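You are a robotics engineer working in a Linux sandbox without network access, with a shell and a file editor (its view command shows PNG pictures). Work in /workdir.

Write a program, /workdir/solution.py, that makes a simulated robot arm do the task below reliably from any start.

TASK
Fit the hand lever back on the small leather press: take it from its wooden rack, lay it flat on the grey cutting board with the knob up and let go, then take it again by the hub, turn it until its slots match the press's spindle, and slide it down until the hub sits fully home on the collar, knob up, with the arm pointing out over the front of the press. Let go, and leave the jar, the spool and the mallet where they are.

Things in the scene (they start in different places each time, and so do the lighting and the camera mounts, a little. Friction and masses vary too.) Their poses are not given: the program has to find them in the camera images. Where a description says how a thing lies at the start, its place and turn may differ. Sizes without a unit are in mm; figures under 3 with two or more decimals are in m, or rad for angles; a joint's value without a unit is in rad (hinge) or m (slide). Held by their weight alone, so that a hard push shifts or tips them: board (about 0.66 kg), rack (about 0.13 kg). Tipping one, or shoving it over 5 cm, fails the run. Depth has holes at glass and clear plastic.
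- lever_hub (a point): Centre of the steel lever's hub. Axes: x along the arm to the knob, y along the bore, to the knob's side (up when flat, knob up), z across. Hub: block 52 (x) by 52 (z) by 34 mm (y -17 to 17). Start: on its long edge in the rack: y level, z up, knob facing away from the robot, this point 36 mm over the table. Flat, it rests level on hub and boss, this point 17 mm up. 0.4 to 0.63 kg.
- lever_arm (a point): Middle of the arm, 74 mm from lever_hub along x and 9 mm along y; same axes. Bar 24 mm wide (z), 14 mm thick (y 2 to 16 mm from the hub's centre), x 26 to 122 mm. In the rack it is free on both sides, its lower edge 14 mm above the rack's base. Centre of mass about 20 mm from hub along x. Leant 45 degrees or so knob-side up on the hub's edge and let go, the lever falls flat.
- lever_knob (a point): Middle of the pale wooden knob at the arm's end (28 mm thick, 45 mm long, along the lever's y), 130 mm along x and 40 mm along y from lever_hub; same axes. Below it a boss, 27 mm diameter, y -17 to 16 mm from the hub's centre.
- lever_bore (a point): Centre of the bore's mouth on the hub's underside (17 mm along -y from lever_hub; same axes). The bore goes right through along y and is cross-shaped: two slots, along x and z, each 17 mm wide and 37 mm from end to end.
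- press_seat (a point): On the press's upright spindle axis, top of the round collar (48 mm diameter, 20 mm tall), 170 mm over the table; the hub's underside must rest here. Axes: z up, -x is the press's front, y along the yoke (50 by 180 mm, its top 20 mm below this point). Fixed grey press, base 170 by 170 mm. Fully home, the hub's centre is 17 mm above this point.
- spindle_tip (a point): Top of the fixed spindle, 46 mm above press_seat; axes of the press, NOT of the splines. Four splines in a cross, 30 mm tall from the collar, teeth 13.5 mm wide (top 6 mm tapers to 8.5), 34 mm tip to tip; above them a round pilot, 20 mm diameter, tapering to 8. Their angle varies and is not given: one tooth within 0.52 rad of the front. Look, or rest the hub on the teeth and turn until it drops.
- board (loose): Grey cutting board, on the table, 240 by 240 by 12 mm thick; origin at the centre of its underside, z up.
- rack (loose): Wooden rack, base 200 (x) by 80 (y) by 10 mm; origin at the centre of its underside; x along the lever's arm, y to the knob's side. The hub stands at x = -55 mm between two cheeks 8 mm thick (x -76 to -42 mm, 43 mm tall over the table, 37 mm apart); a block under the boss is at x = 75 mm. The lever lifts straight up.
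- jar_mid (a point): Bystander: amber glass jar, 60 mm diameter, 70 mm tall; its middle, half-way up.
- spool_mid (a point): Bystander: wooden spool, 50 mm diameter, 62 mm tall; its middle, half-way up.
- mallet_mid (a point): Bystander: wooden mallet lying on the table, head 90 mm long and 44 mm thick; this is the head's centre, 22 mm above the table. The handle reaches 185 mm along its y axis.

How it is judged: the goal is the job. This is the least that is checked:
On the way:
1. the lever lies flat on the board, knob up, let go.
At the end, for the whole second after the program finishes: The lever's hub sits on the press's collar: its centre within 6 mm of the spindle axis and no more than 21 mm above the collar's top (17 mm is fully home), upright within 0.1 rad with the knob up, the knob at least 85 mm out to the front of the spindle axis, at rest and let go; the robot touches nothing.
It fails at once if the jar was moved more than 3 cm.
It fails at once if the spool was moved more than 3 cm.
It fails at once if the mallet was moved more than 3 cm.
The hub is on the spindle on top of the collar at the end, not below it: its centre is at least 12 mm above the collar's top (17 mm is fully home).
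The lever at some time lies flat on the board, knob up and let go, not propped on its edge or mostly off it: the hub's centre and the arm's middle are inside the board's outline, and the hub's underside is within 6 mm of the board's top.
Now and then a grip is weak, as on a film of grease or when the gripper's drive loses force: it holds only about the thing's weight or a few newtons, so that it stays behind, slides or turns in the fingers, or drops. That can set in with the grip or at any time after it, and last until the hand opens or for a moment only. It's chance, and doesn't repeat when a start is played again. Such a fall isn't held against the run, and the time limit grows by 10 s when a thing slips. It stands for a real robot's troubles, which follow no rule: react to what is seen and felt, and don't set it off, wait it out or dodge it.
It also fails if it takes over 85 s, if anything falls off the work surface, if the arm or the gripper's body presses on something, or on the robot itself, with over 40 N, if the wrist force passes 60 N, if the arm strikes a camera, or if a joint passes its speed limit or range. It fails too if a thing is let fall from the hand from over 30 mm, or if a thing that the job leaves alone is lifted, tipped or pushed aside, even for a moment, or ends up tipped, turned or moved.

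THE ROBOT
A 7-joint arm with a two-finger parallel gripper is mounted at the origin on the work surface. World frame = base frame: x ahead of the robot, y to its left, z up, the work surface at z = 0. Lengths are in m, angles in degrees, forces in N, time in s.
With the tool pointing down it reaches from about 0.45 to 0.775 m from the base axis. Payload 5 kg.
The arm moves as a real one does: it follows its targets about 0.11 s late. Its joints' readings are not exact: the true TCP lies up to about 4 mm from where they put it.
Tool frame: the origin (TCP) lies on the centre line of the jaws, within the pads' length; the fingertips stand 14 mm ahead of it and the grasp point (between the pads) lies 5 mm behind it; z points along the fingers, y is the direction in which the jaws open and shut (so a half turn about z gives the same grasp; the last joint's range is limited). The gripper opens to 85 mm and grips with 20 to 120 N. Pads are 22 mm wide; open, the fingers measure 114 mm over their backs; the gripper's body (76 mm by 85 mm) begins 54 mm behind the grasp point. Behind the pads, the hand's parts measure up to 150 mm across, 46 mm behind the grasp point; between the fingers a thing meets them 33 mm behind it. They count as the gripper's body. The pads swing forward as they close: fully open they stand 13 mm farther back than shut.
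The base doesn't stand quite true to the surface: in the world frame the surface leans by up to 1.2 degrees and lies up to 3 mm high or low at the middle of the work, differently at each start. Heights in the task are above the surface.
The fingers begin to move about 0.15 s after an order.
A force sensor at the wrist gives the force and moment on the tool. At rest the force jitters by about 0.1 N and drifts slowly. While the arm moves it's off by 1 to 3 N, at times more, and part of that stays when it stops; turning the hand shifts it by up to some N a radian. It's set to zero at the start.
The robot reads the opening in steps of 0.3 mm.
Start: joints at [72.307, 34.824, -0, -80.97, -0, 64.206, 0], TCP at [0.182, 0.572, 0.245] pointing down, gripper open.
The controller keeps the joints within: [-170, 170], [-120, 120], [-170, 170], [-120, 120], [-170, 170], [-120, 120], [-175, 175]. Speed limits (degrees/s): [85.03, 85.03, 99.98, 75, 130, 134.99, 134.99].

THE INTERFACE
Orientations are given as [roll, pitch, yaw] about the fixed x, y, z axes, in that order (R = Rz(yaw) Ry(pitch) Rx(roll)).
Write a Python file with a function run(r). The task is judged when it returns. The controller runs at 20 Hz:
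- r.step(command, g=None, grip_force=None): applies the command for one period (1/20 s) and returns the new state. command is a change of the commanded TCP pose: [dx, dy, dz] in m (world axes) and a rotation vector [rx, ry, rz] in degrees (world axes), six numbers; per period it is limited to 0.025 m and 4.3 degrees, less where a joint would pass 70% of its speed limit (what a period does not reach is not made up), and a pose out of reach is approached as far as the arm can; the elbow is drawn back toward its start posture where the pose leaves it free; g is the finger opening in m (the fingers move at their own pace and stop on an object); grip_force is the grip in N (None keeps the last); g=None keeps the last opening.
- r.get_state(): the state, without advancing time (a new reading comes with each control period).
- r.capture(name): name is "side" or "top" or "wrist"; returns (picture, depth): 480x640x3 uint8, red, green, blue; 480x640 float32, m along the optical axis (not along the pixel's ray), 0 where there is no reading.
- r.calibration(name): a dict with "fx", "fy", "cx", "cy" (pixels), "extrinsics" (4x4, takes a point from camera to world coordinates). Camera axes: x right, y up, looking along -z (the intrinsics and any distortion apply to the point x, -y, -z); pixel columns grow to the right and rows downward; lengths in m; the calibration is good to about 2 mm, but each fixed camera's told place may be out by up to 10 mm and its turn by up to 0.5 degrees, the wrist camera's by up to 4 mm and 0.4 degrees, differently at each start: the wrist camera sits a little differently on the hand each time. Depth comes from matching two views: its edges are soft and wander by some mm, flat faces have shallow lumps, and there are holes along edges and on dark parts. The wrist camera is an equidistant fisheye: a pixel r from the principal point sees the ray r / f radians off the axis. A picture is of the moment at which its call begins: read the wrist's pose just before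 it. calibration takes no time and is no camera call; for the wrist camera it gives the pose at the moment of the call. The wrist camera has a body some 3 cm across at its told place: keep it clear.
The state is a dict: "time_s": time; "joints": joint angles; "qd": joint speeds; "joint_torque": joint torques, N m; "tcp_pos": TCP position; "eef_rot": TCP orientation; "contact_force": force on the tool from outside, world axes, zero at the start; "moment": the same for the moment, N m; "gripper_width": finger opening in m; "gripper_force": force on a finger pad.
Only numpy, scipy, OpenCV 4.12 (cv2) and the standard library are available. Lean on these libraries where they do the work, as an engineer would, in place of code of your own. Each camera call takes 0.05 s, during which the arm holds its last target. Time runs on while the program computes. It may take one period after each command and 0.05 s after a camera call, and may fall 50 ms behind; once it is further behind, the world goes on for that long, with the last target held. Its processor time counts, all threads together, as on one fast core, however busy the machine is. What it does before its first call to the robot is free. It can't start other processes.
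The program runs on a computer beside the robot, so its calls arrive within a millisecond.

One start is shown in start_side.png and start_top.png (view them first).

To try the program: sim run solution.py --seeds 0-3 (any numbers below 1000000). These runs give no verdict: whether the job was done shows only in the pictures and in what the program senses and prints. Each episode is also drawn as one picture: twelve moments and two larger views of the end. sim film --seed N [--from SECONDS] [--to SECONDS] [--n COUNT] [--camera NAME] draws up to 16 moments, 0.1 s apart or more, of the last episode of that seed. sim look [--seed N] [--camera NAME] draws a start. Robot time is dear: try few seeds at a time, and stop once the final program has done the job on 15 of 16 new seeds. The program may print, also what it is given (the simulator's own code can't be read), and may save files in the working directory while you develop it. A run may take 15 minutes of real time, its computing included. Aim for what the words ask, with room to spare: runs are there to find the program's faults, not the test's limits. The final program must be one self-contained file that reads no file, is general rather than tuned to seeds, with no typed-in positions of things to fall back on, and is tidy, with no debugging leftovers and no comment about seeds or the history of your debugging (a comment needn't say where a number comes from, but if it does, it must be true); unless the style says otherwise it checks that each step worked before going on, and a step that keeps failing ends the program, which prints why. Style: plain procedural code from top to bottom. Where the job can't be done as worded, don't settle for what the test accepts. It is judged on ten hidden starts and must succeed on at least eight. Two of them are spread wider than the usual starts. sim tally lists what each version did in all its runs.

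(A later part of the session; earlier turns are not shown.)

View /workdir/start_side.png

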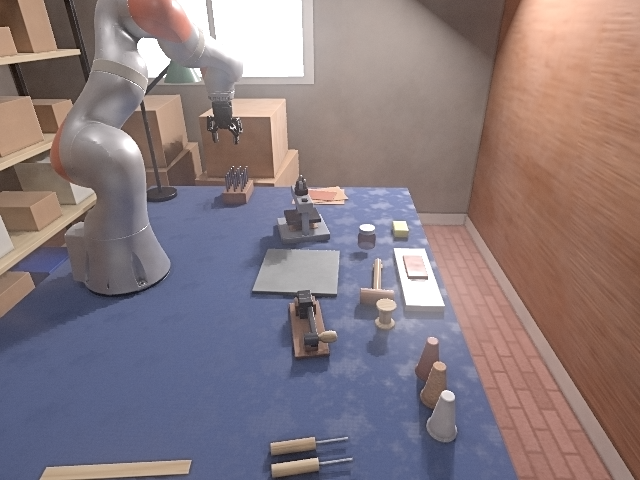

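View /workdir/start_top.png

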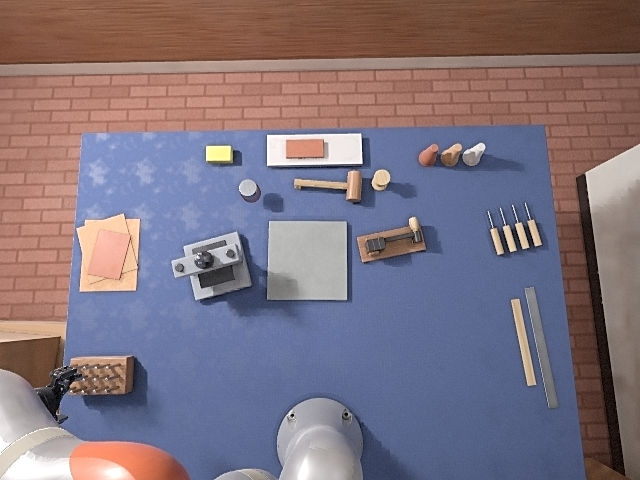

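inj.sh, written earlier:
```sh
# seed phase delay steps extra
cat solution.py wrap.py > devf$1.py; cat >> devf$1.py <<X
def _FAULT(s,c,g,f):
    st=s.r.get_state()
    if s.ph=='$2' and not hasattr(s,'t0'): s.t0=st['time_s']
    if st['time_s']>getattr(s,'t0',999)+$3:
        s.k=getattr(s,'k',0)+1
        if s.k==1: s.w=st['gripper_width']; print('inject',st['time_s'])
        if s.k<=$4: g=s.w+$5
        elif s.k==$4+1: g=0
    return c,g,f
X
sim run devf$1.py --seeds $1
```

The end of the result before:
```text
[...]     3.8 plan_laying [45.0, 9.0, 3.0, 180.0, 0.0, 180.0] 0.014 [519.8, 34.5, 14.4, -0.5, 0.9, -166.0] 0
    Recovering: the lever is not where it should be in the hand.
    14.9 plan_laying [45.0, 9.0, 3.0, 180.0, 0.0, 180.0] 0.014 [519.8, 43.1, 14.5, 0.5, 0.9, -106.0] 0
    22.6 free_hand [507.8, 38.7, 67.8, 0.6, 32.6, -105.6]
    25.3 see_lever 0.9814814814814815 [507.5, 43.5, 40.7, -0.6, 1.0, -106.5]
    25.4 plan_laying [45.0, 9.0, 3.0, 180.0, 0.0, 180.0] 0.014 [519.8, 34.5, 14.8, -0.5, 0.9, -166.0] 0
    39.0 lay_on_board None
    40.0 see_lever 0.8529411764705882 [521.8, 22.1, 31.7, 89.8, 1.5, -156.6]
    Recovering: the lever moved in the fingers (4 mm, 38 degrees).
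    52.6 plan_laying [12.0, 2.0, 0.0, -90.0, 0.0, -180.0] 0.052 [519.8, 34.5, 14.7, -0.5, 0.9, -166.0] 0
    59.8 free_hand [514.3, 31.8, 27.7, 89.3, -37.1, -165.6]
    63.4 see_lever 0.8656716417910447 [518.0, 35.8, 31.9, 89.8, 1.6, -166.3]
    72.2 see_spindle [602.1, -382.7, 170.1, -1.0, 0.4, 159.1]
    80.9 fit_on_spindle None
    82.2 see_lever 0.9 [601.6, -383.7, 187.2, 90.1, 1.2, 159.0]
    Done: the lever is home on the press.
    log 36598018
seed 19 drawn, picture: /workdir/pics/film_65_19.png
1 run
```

```bash
cd /workdir; python3 - <<'E'
import re,ast
s=open('solution.py').read();t=ast.parse(s)
names=[n.name for n in t.body if isinstance(n,ast.FunctionDef)]+re.findall(r'\b[A-Z][A-Z_]{2,}\b',s)
print([n for n in set(names) if len(re.findall(r'\b'+n+r'\b',s))<2],max(map(len,s.split('\n'))),s.count('\n'))
E
md5sum solution.py; sim run solution.py --seeds 200-207 | grep -v -e drawn -e printed
```

```text
['ZYX', 'ZYZ', 'run'] 111 848
9a144c9378405444d5c585abd88f6106  solution.py
seed 200: ran (42.53 s, 2.78 s of it while the program computed)
  peaks (forces smoothed over 0.04 s; joint_speed as a share of its limit): {'wrist_N': 11.9, 'joint_speed': 0.7}
    Done: the lever is home on the press.
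seed 201: ran (41.51 s, 2.76 s of it while the program computed)
  peaks (forces smoothed over 0.04 s; joint_speed as a share of its limit): {'wrist_N': 9.62, 'joint_speed': 0.57}
    Done: the lever is home on the press.
seed 202: ran (41.97 s, 2.87 s of it while the program computed)
  peaks (forces smoothed over 0.04 s; joint_speed as a share of its limit): {'wrist_N': 12.15, 'joint_speed': 0.63}
    Done: the lever is home on the press.
seed 203: ran (41.73 s, 2.92 s of it while the program computed)
  peaks (forces smoothed over 0.04 s; joint_speed as a share of its limit): {'wrist_N': 13.53, 'joint_speed': 0.59}
    Done: the lever is home on the press.
seed 204: ran (41.88 s, 2.68 s of it while the program computed)
  peaks (forces smoothed over 0.04 s; joint_speed as a share of its limit): {'wrist_N': 10.11, 'joint_speed': 0.57}
    Done: the lever is home on the press.
seed 205: ran (42.96 s, 2.71 s of it while the program computed)
  peaks (forces smoothed over 0.04 s; joint_speed as a share of its limit): {'wrist_N': 9.44, 'joint_speed': 0.51}
    Done: the lever is home on the press.
seed 206: ran (41.13 s, 2.67 s of it while the program computed)
  peaks (forces smoothed over 0.04 s; joint_speed as a share of its limit): {'wrist_N': 14.71, 'joint_speed': 0.56}
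    Done: the lever is home on the press.
seed 207: ran (42.29 s, 2.94 s of it while the program computed)
  peaks (forces smoothed over 0.04 s; joint_speed as a share of its limit): {'wrist_N': 11.9, 'joint_speed': 0.67}
    Done: the lever is home on the press.
8 run
```

```bash
cd /workdir; sim run solution.py --seeds 208-215 | grep -v -e drawn -e printed; python3 -c "
import cv2,glob,numpy as np
F=[cv2.imread(glob.glob(f'pics/film_*_{s}.png')[0]) for s in range(200,216)]
g=lambda I,n:np.vstack([np.hstack(I[i:i+n]) for i in range(0,len(I),n)])
cv2.imwrite('m.png',g([cv2.resize(f[675:1125],(960,360),interpolation=cv2.INTER_AREA) for f in F[:8]],2))
cv2.imwrite('m2.png',g([cv2.resize(f[675:1125],(960,360),interpolation=cv2.INTER_AREA) for f in F[8:]],2))"; sim tally | tail -8
```

View /workdir/m.png

View /workdir/m2.png

```text
seed 208: ran (43.12 s, 2.52 s of it while the program computed)
  peaks (forces smoothed over 0.04 s; joint_speed as a share of its limit): {'wrist_N': 13.18, 'joint_speed': 0.53}
    Done: the lever is home on the press.
seed 209: ran (39.13 s, 2.88 s of it while the program computed)
  peaks (forces smoothed over 0.04 s; joint_speed as a share of its limit): {'wrist_N': 8.94, 'joint_speed': 0.43}
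    Done: the lever is home on the press.
seed 210: ran (38.31 s, 2.76 s of it while the program computed)
  peaks (forces smoothed over 0.04 s; joint_speed as a share of its limit): {'wrist_N': 8.75, 'joint_speed': 0.44}
    Done: the lever is home on the press.
seed 211: ran (43.03 s, 2.73 s of it while the program computed)
  peaks (forces smoothed over 0.04 s; joint_speed as a share of its limit): {'wrist_N': 8.96, 'joint_speed': 0.7}
    Done: the lever is home on the press.
seed 212: ran (38.43 s, 2.67 s of it while the program computed)
  peaks (forces smoothed over 0.04 s; joint_speed as a share of its limit): {'wrist_N': 12.18, 'joint_speed': 0.54}
    Done: the lever is home on the press.
seed 213: ran (38.31 s, 2.91 s of it while the program computed)
  peaks (forces smoothed over 0.04 s; joint_speed as a share of its limit): {'wrist_N': 10.31, 'joint_speed': 0.52}
    Done: the lever is home on the press.
seed 214: ran (41.19 s, 2.54 s of it while the program computed)
  peaks (forces smoothed over 0.04 s; joint_speed as a share of its limit): {'wrist_N': 13.94, 'joint_speed': 0.57}
    Done: the lever is home on the press.
seed 215: ran (42.33 s, 2.93 s of it while the program computed)
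  peaks (forces smoothed over 0.04 s; joint_speed as a share of its limit): {'wrist_N': 11.85, 'joint_speed': 0.59}
    Done: the lever is home on the press.
8 run
version 27, devs.py: 1 runs, on seeds 16; peak wrist force 65 N, highest fall 0 mm, largest shift of a thing to be left alone 0 mm
version 28, devs.py: 1 runs, on seeds 16; peak wrist force 12 N, highest fall 0 mm, largest shift of a thing to be left alone 0 mm
version 29, devs.py: 1 runs, on seeds 17; peak wrist force 13 N, highest fall 0 mm, largest shift of a thing to be left alone 4 mm
version 30, devs.py: 1 runs, on seeds 18; peak wrist force 9 N, highest fall 0 mm, largest shift of a thing to be left alone 0 mm
version 31, devs.py: 1 runs, on seeds 19; peak wrist force 13 N, highest fall 1 mm, largest shift of a thing to be left alone 1 mm
version 32, devs.py: 1 runs, on seeds 18; peak wrist force 16 N, highest fall 57 mm, largest shift of a thing to be left alone 3 mm
version 33, devs.py: 1 runs, on seeds 19; peak wrist force 16 N, highest fall 0 mm, largest shift of a thing to be left alone 2 mm
version 34, solution.py as it stands: 16 runs, on seeds 200-215; peak wrist force 15 N, highest fall 0 mm, largest shift of a thing to be left alone 4 mm
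```

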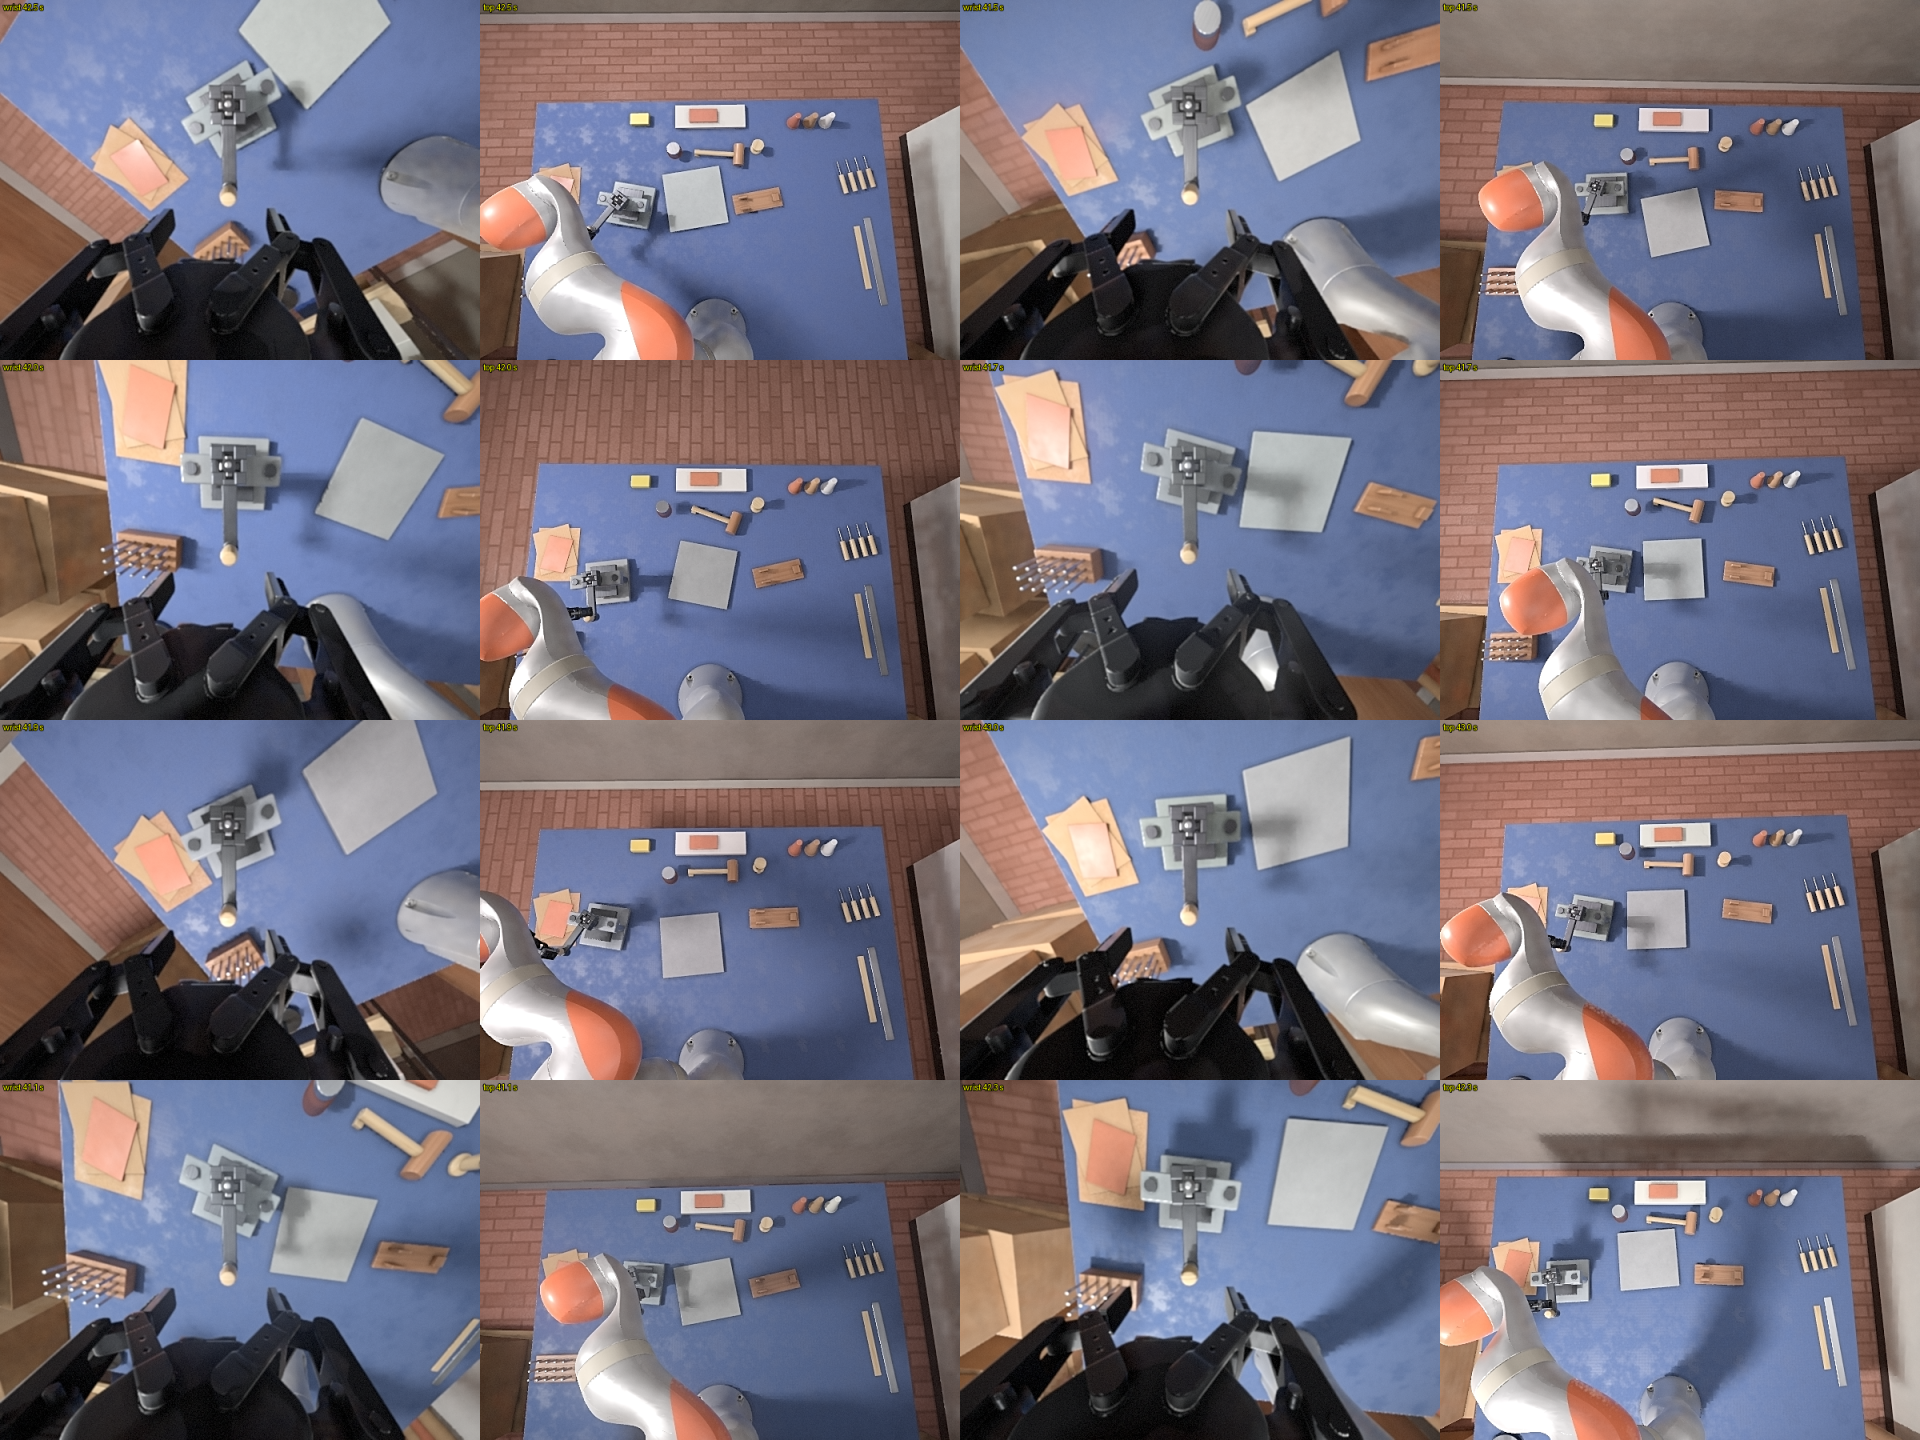

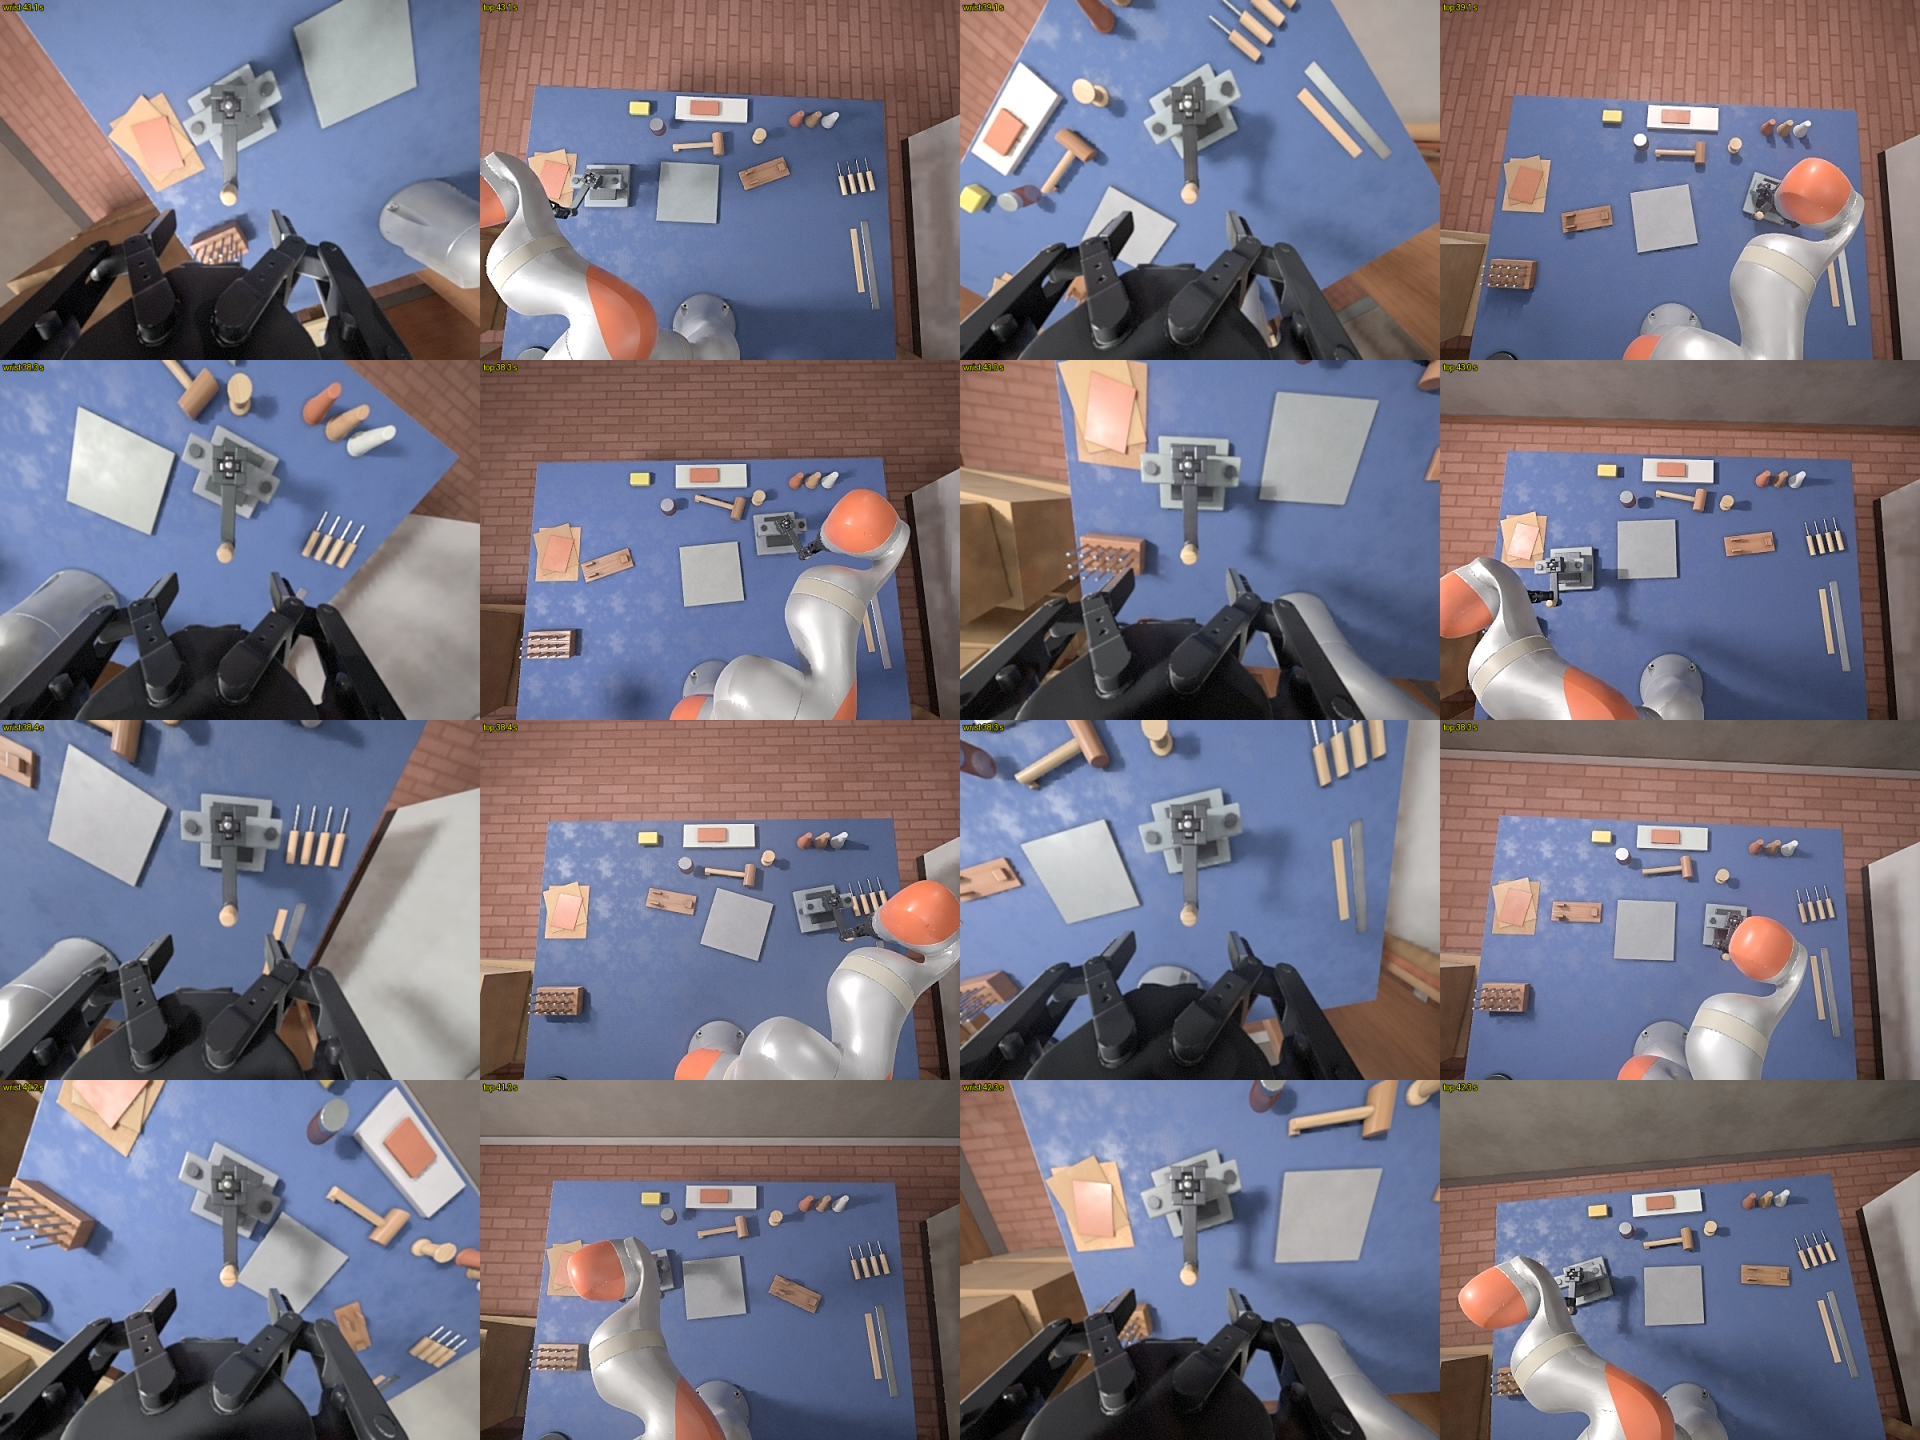

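```bash
cd /workdir; md5sum solution.py; sim tally | cut -c1-190; for s in $(seq 200 215); do p=$(sim look --seed $s --camera top | cut -d' ' -f2); cp $p d/start$s.png; done; python3 -c "
import cv2,glob,numpy as np
I=[]
for s in range(200,216):
    e=cv2.imread(glob.glob(f'pics/film_*_{s}.png')[0])[675:1125,600:]
    a=cv2.resize(cv2.imread(f'd/start{s}.png'),(600,450),interpolation=cv2.INTER_AREA)
    b=lambda x:cv2.GaussianBlur(x.astype(np.float32),(0,0),1.2)
    D=np.clip(abs(b(a)-b(e)).max(2)*8-40,0,255);o=(a*.4).astype(np.uint8);o[...,2]=np.maximum(o[...,2],D);o[...,1]=np.maximum(o[...,1],D)
    o=o[120:340,70:550].copy();cv2.putText(o,str(s),(5,20),0,.6,(255,255,255),1);I.append(o)
cv2.imwrite('m.png',np.vstack([np.hstack(I[i:i+4]) for i in range(0,16,4)]))"
```

View /workdir/m.png

```text
9a144c9378405444d5c585abd88f6106  solution.py
versions 1-22: 54 runs
version 23, dev.py: 1 runs, on seeds 105; peak wrist force 17 N, highest fall 0 mm, largest shift of a thing to be left alone 0 mm
version 24, devf14.py: 1 runs, on seeds 14; peak wrist force 9 N, highest fall 152 mm, largest shift of a thing to be left alone 0 mm
version 25, devf15.py: 1 runs, on seeds 15; peak wrist force 12 N, highest fall 0 mm, largest shift of a thing to be left alone 6 mm
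version 26, devf14.py: 1 runs, on seeds 14; peak wrist force 17 N, highest fall 141 mm, largest shift of a thing to be left alone 0 mm
version 27, devs.py: 1 runs, on seeds 16; peak wrist force 65 N, highest fall 0 mm, largest shift of a thing to be left alone 0 mm
version 28, devs.py: 1 runs, on seeds 16; peak wrist force 12 N, highest fall 0 mm, largest shift of a thing to be left alone 0 mm
version 29, devs.py: 1 runs, on seeds 17; peak wrist force 13 N, highest fall 0 mm, largest shift of a thing to be left alone 4 mm
version 30, devs.py: 1 runs, on seeds 18; peak wrist force 9 N, highest fall 0 mm, largest shift of a thing to be left alone 0 mm
version 31, devs.py: 1 runs, on seeds 19; peak wrist force 13 N, highest fall 1 mm, largest shift of a thing to be left alone 1 mm
version 32, devs.py: 1 runs, on seeds 18; peak wrist force 16 N, highest fall 57 mm, largest shift of a thing to be left alone 3 mm
version 33, devs.py: 1 runs, on seeds 19; peak wrist force 16 N, highest fall 0 mm, largest shift of a thing to be left alone 2 mm
version 34, solution.py as it stands: 16 runs, on seeds 200-215; peak wrist force 15 N, highest fall 0 mm, largest shift of a thing to be left alone 4 mm
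```

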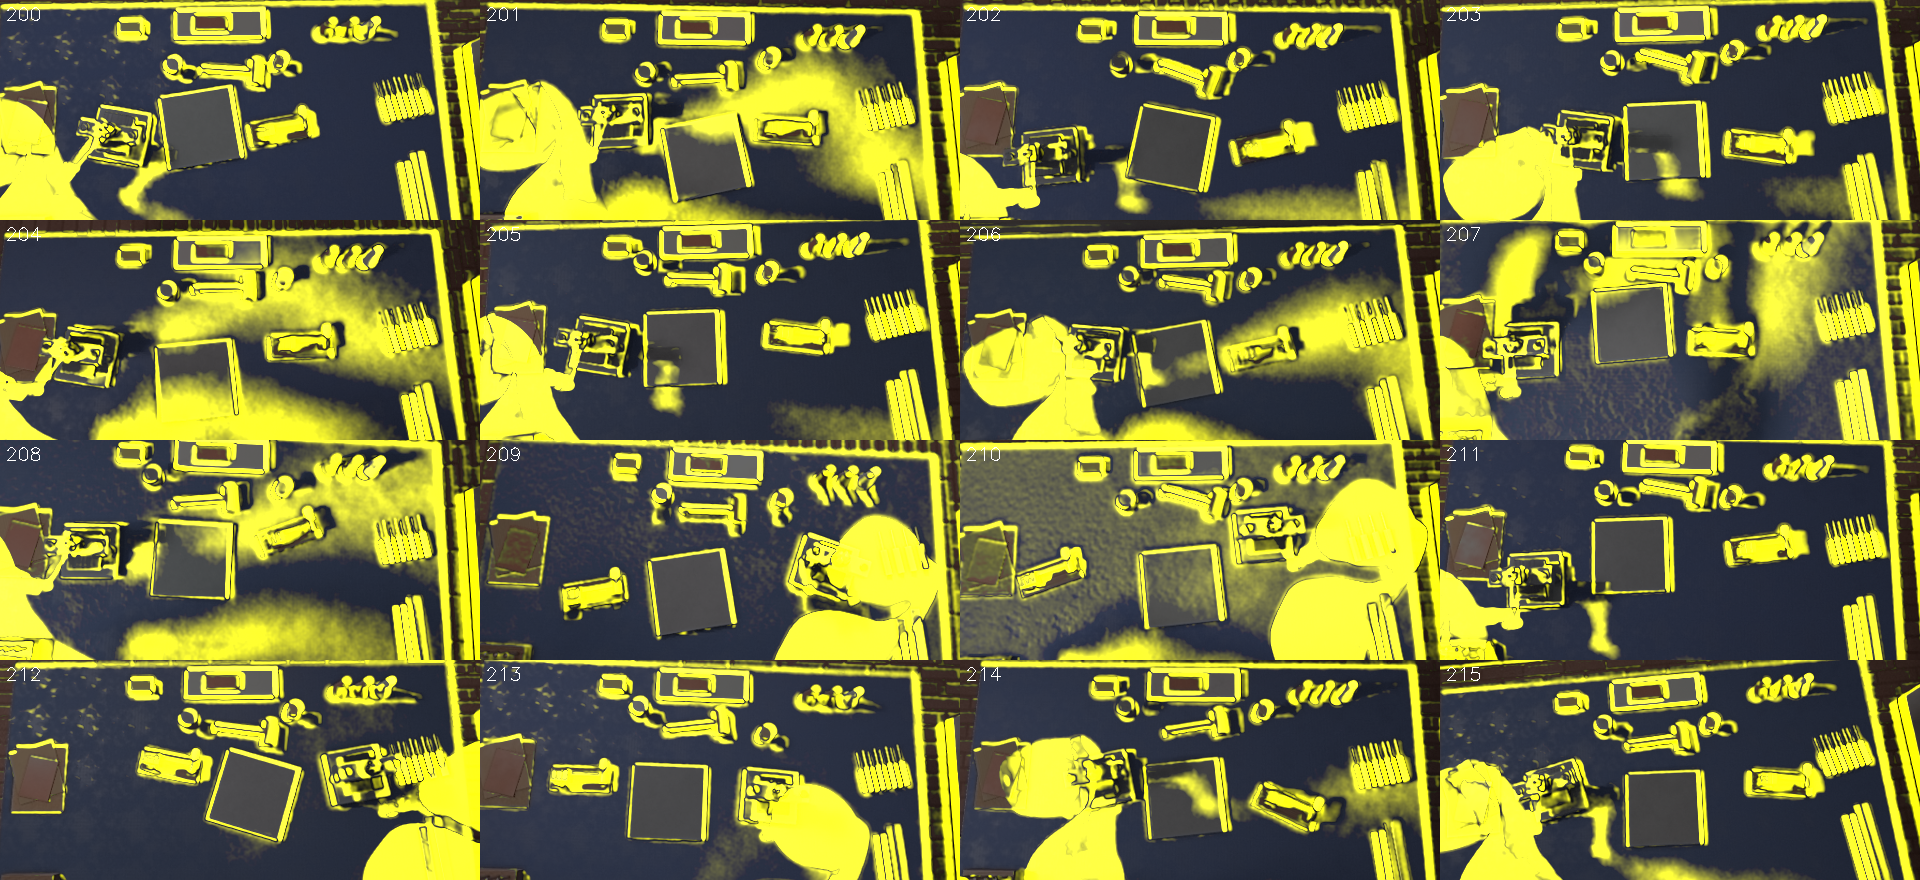

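```bash
cd /workdir; for s in 15 $(seq 200 215); do p=$(sim film --seed $s --n 2 --camera top | cut -d' ' -f2); cp $p d/se$s.png; done; python3 -c "
import cv2;print(cv2.imread('d/se200.png').shape)"
```

View /workdir/d/se15.png

```text
(450, 1200, 3)
```

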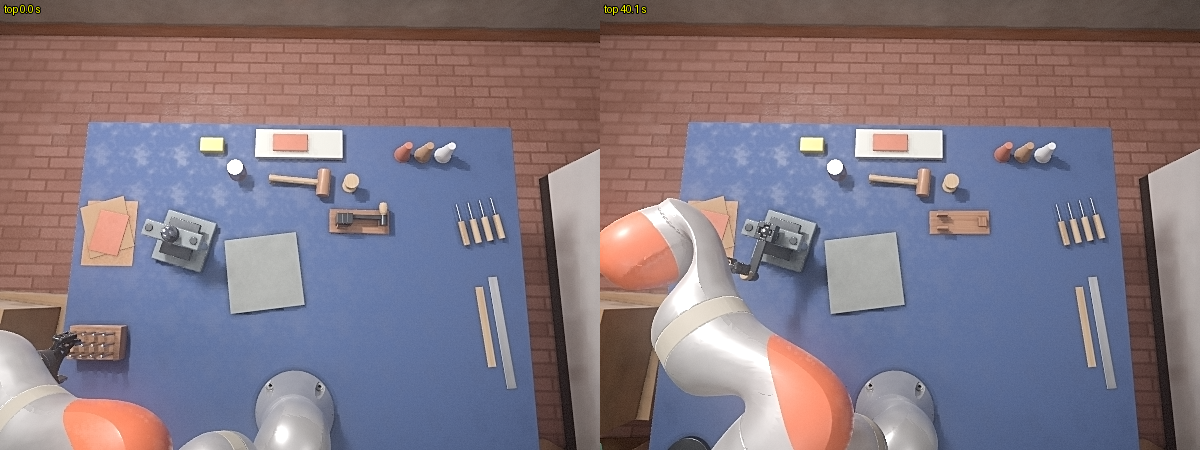

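```bash
cd /workdir; python3 -c "
import cv2,numpy as np
I=[]
for s in [*range(200,216),15,15]:
    f=cv2.imread(f'd/se{s}.png');a,e=f[:,:600],f[:,600:]
    b=lambda x:cv2.GaussianBlur(x.astype(np.float32),(0,0),.8)-cv2.GaussianBlur(x.astype(np.float32),(0,0),2)
    D=np.clip(abs(b(a)-b(e)).max(2)*25-100,0,255);o=(a*.5).astype(np.uint8);o[...,2]=np.maximum(o[...,2],D);o[...,1]=np.maximum(o[...,1],D)
    o=cv2.resize(o[135:315,110:490],None,fx=1.6,fy=1.6);cv2.putText(o,str(s),(5,20),0,.6,(255,255,255),2);I.append(o)
cv2.imwrite('m.png',np.vstack([np.hstack(I[i:i+3]) for i in range(0,18,3)]))"
```

View /workdir/m.png

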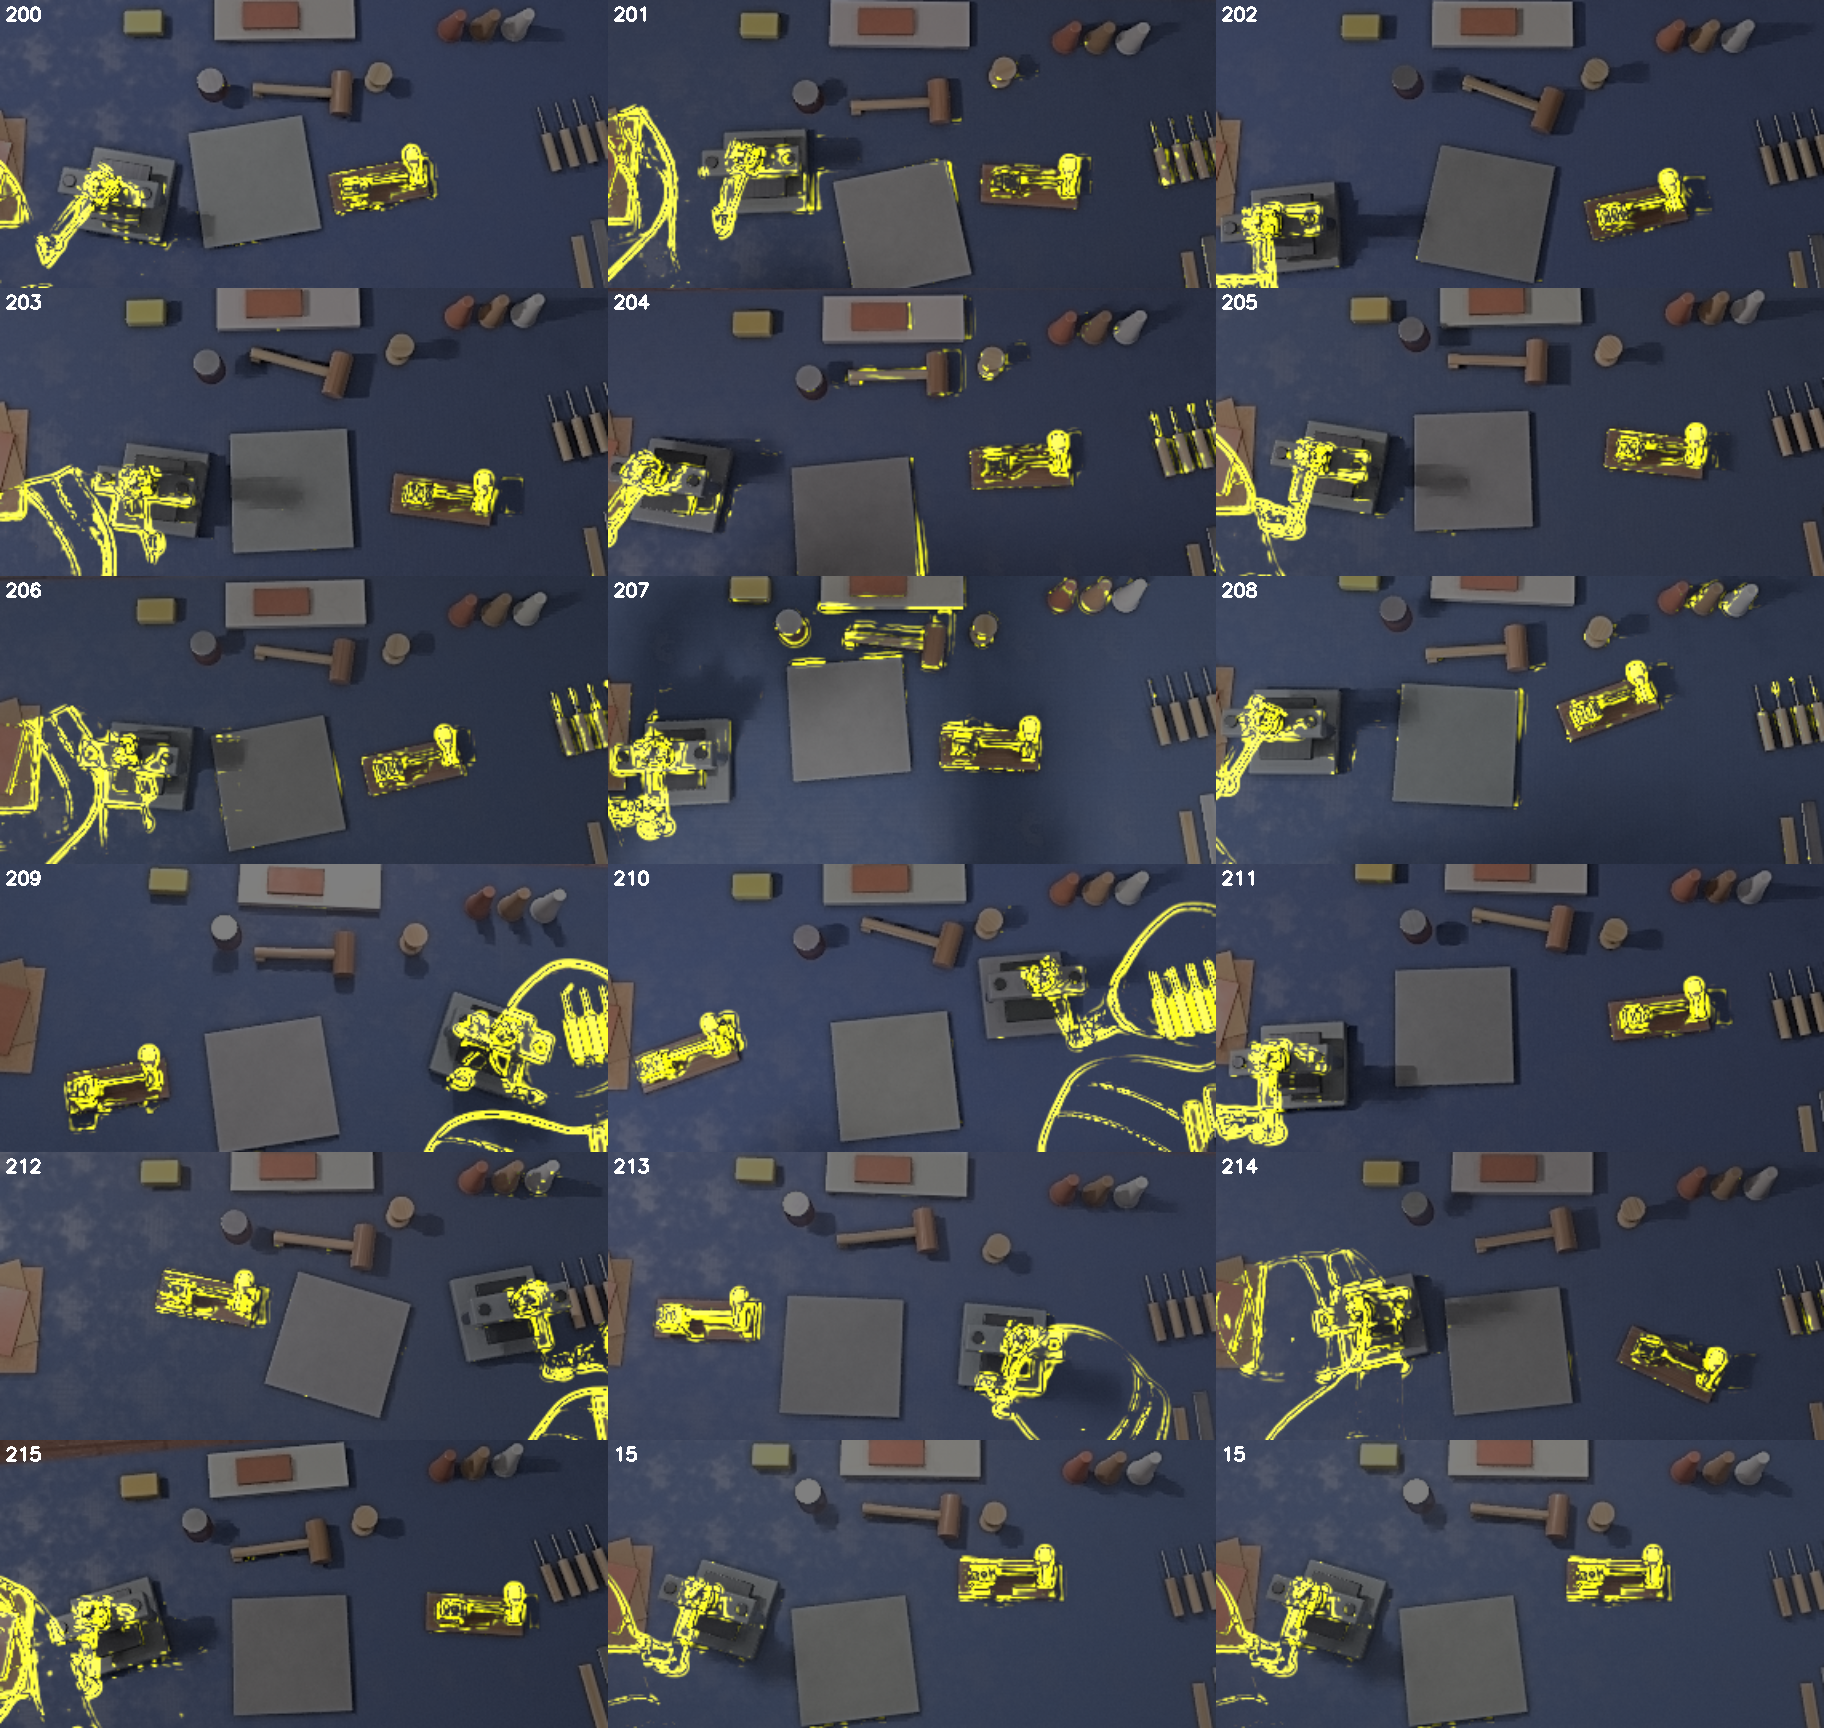

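```bash
cd /workdir; rm -rf d __pycache__ e[0-9]*.py ed.py ex1.py base.py dev*.py off*.py mk*.py bench.py grab.py lib.py show.py wrap.py inj.sh o.txt m.png m2.png; md5sum solution.py; grep -n -i -E "seed|debug|open\(|pickle|print\(" solution.py; ls
```

```text
9a144c9378405444d5c585abd88f6106  solution.py
830:            print(f"Recovering: {error}.")
846:        print("Done: the lever is home on the press.")
848:        print(f"Stopped: {error}.")
pics
solution.py
start_side.png
start_top.png
```

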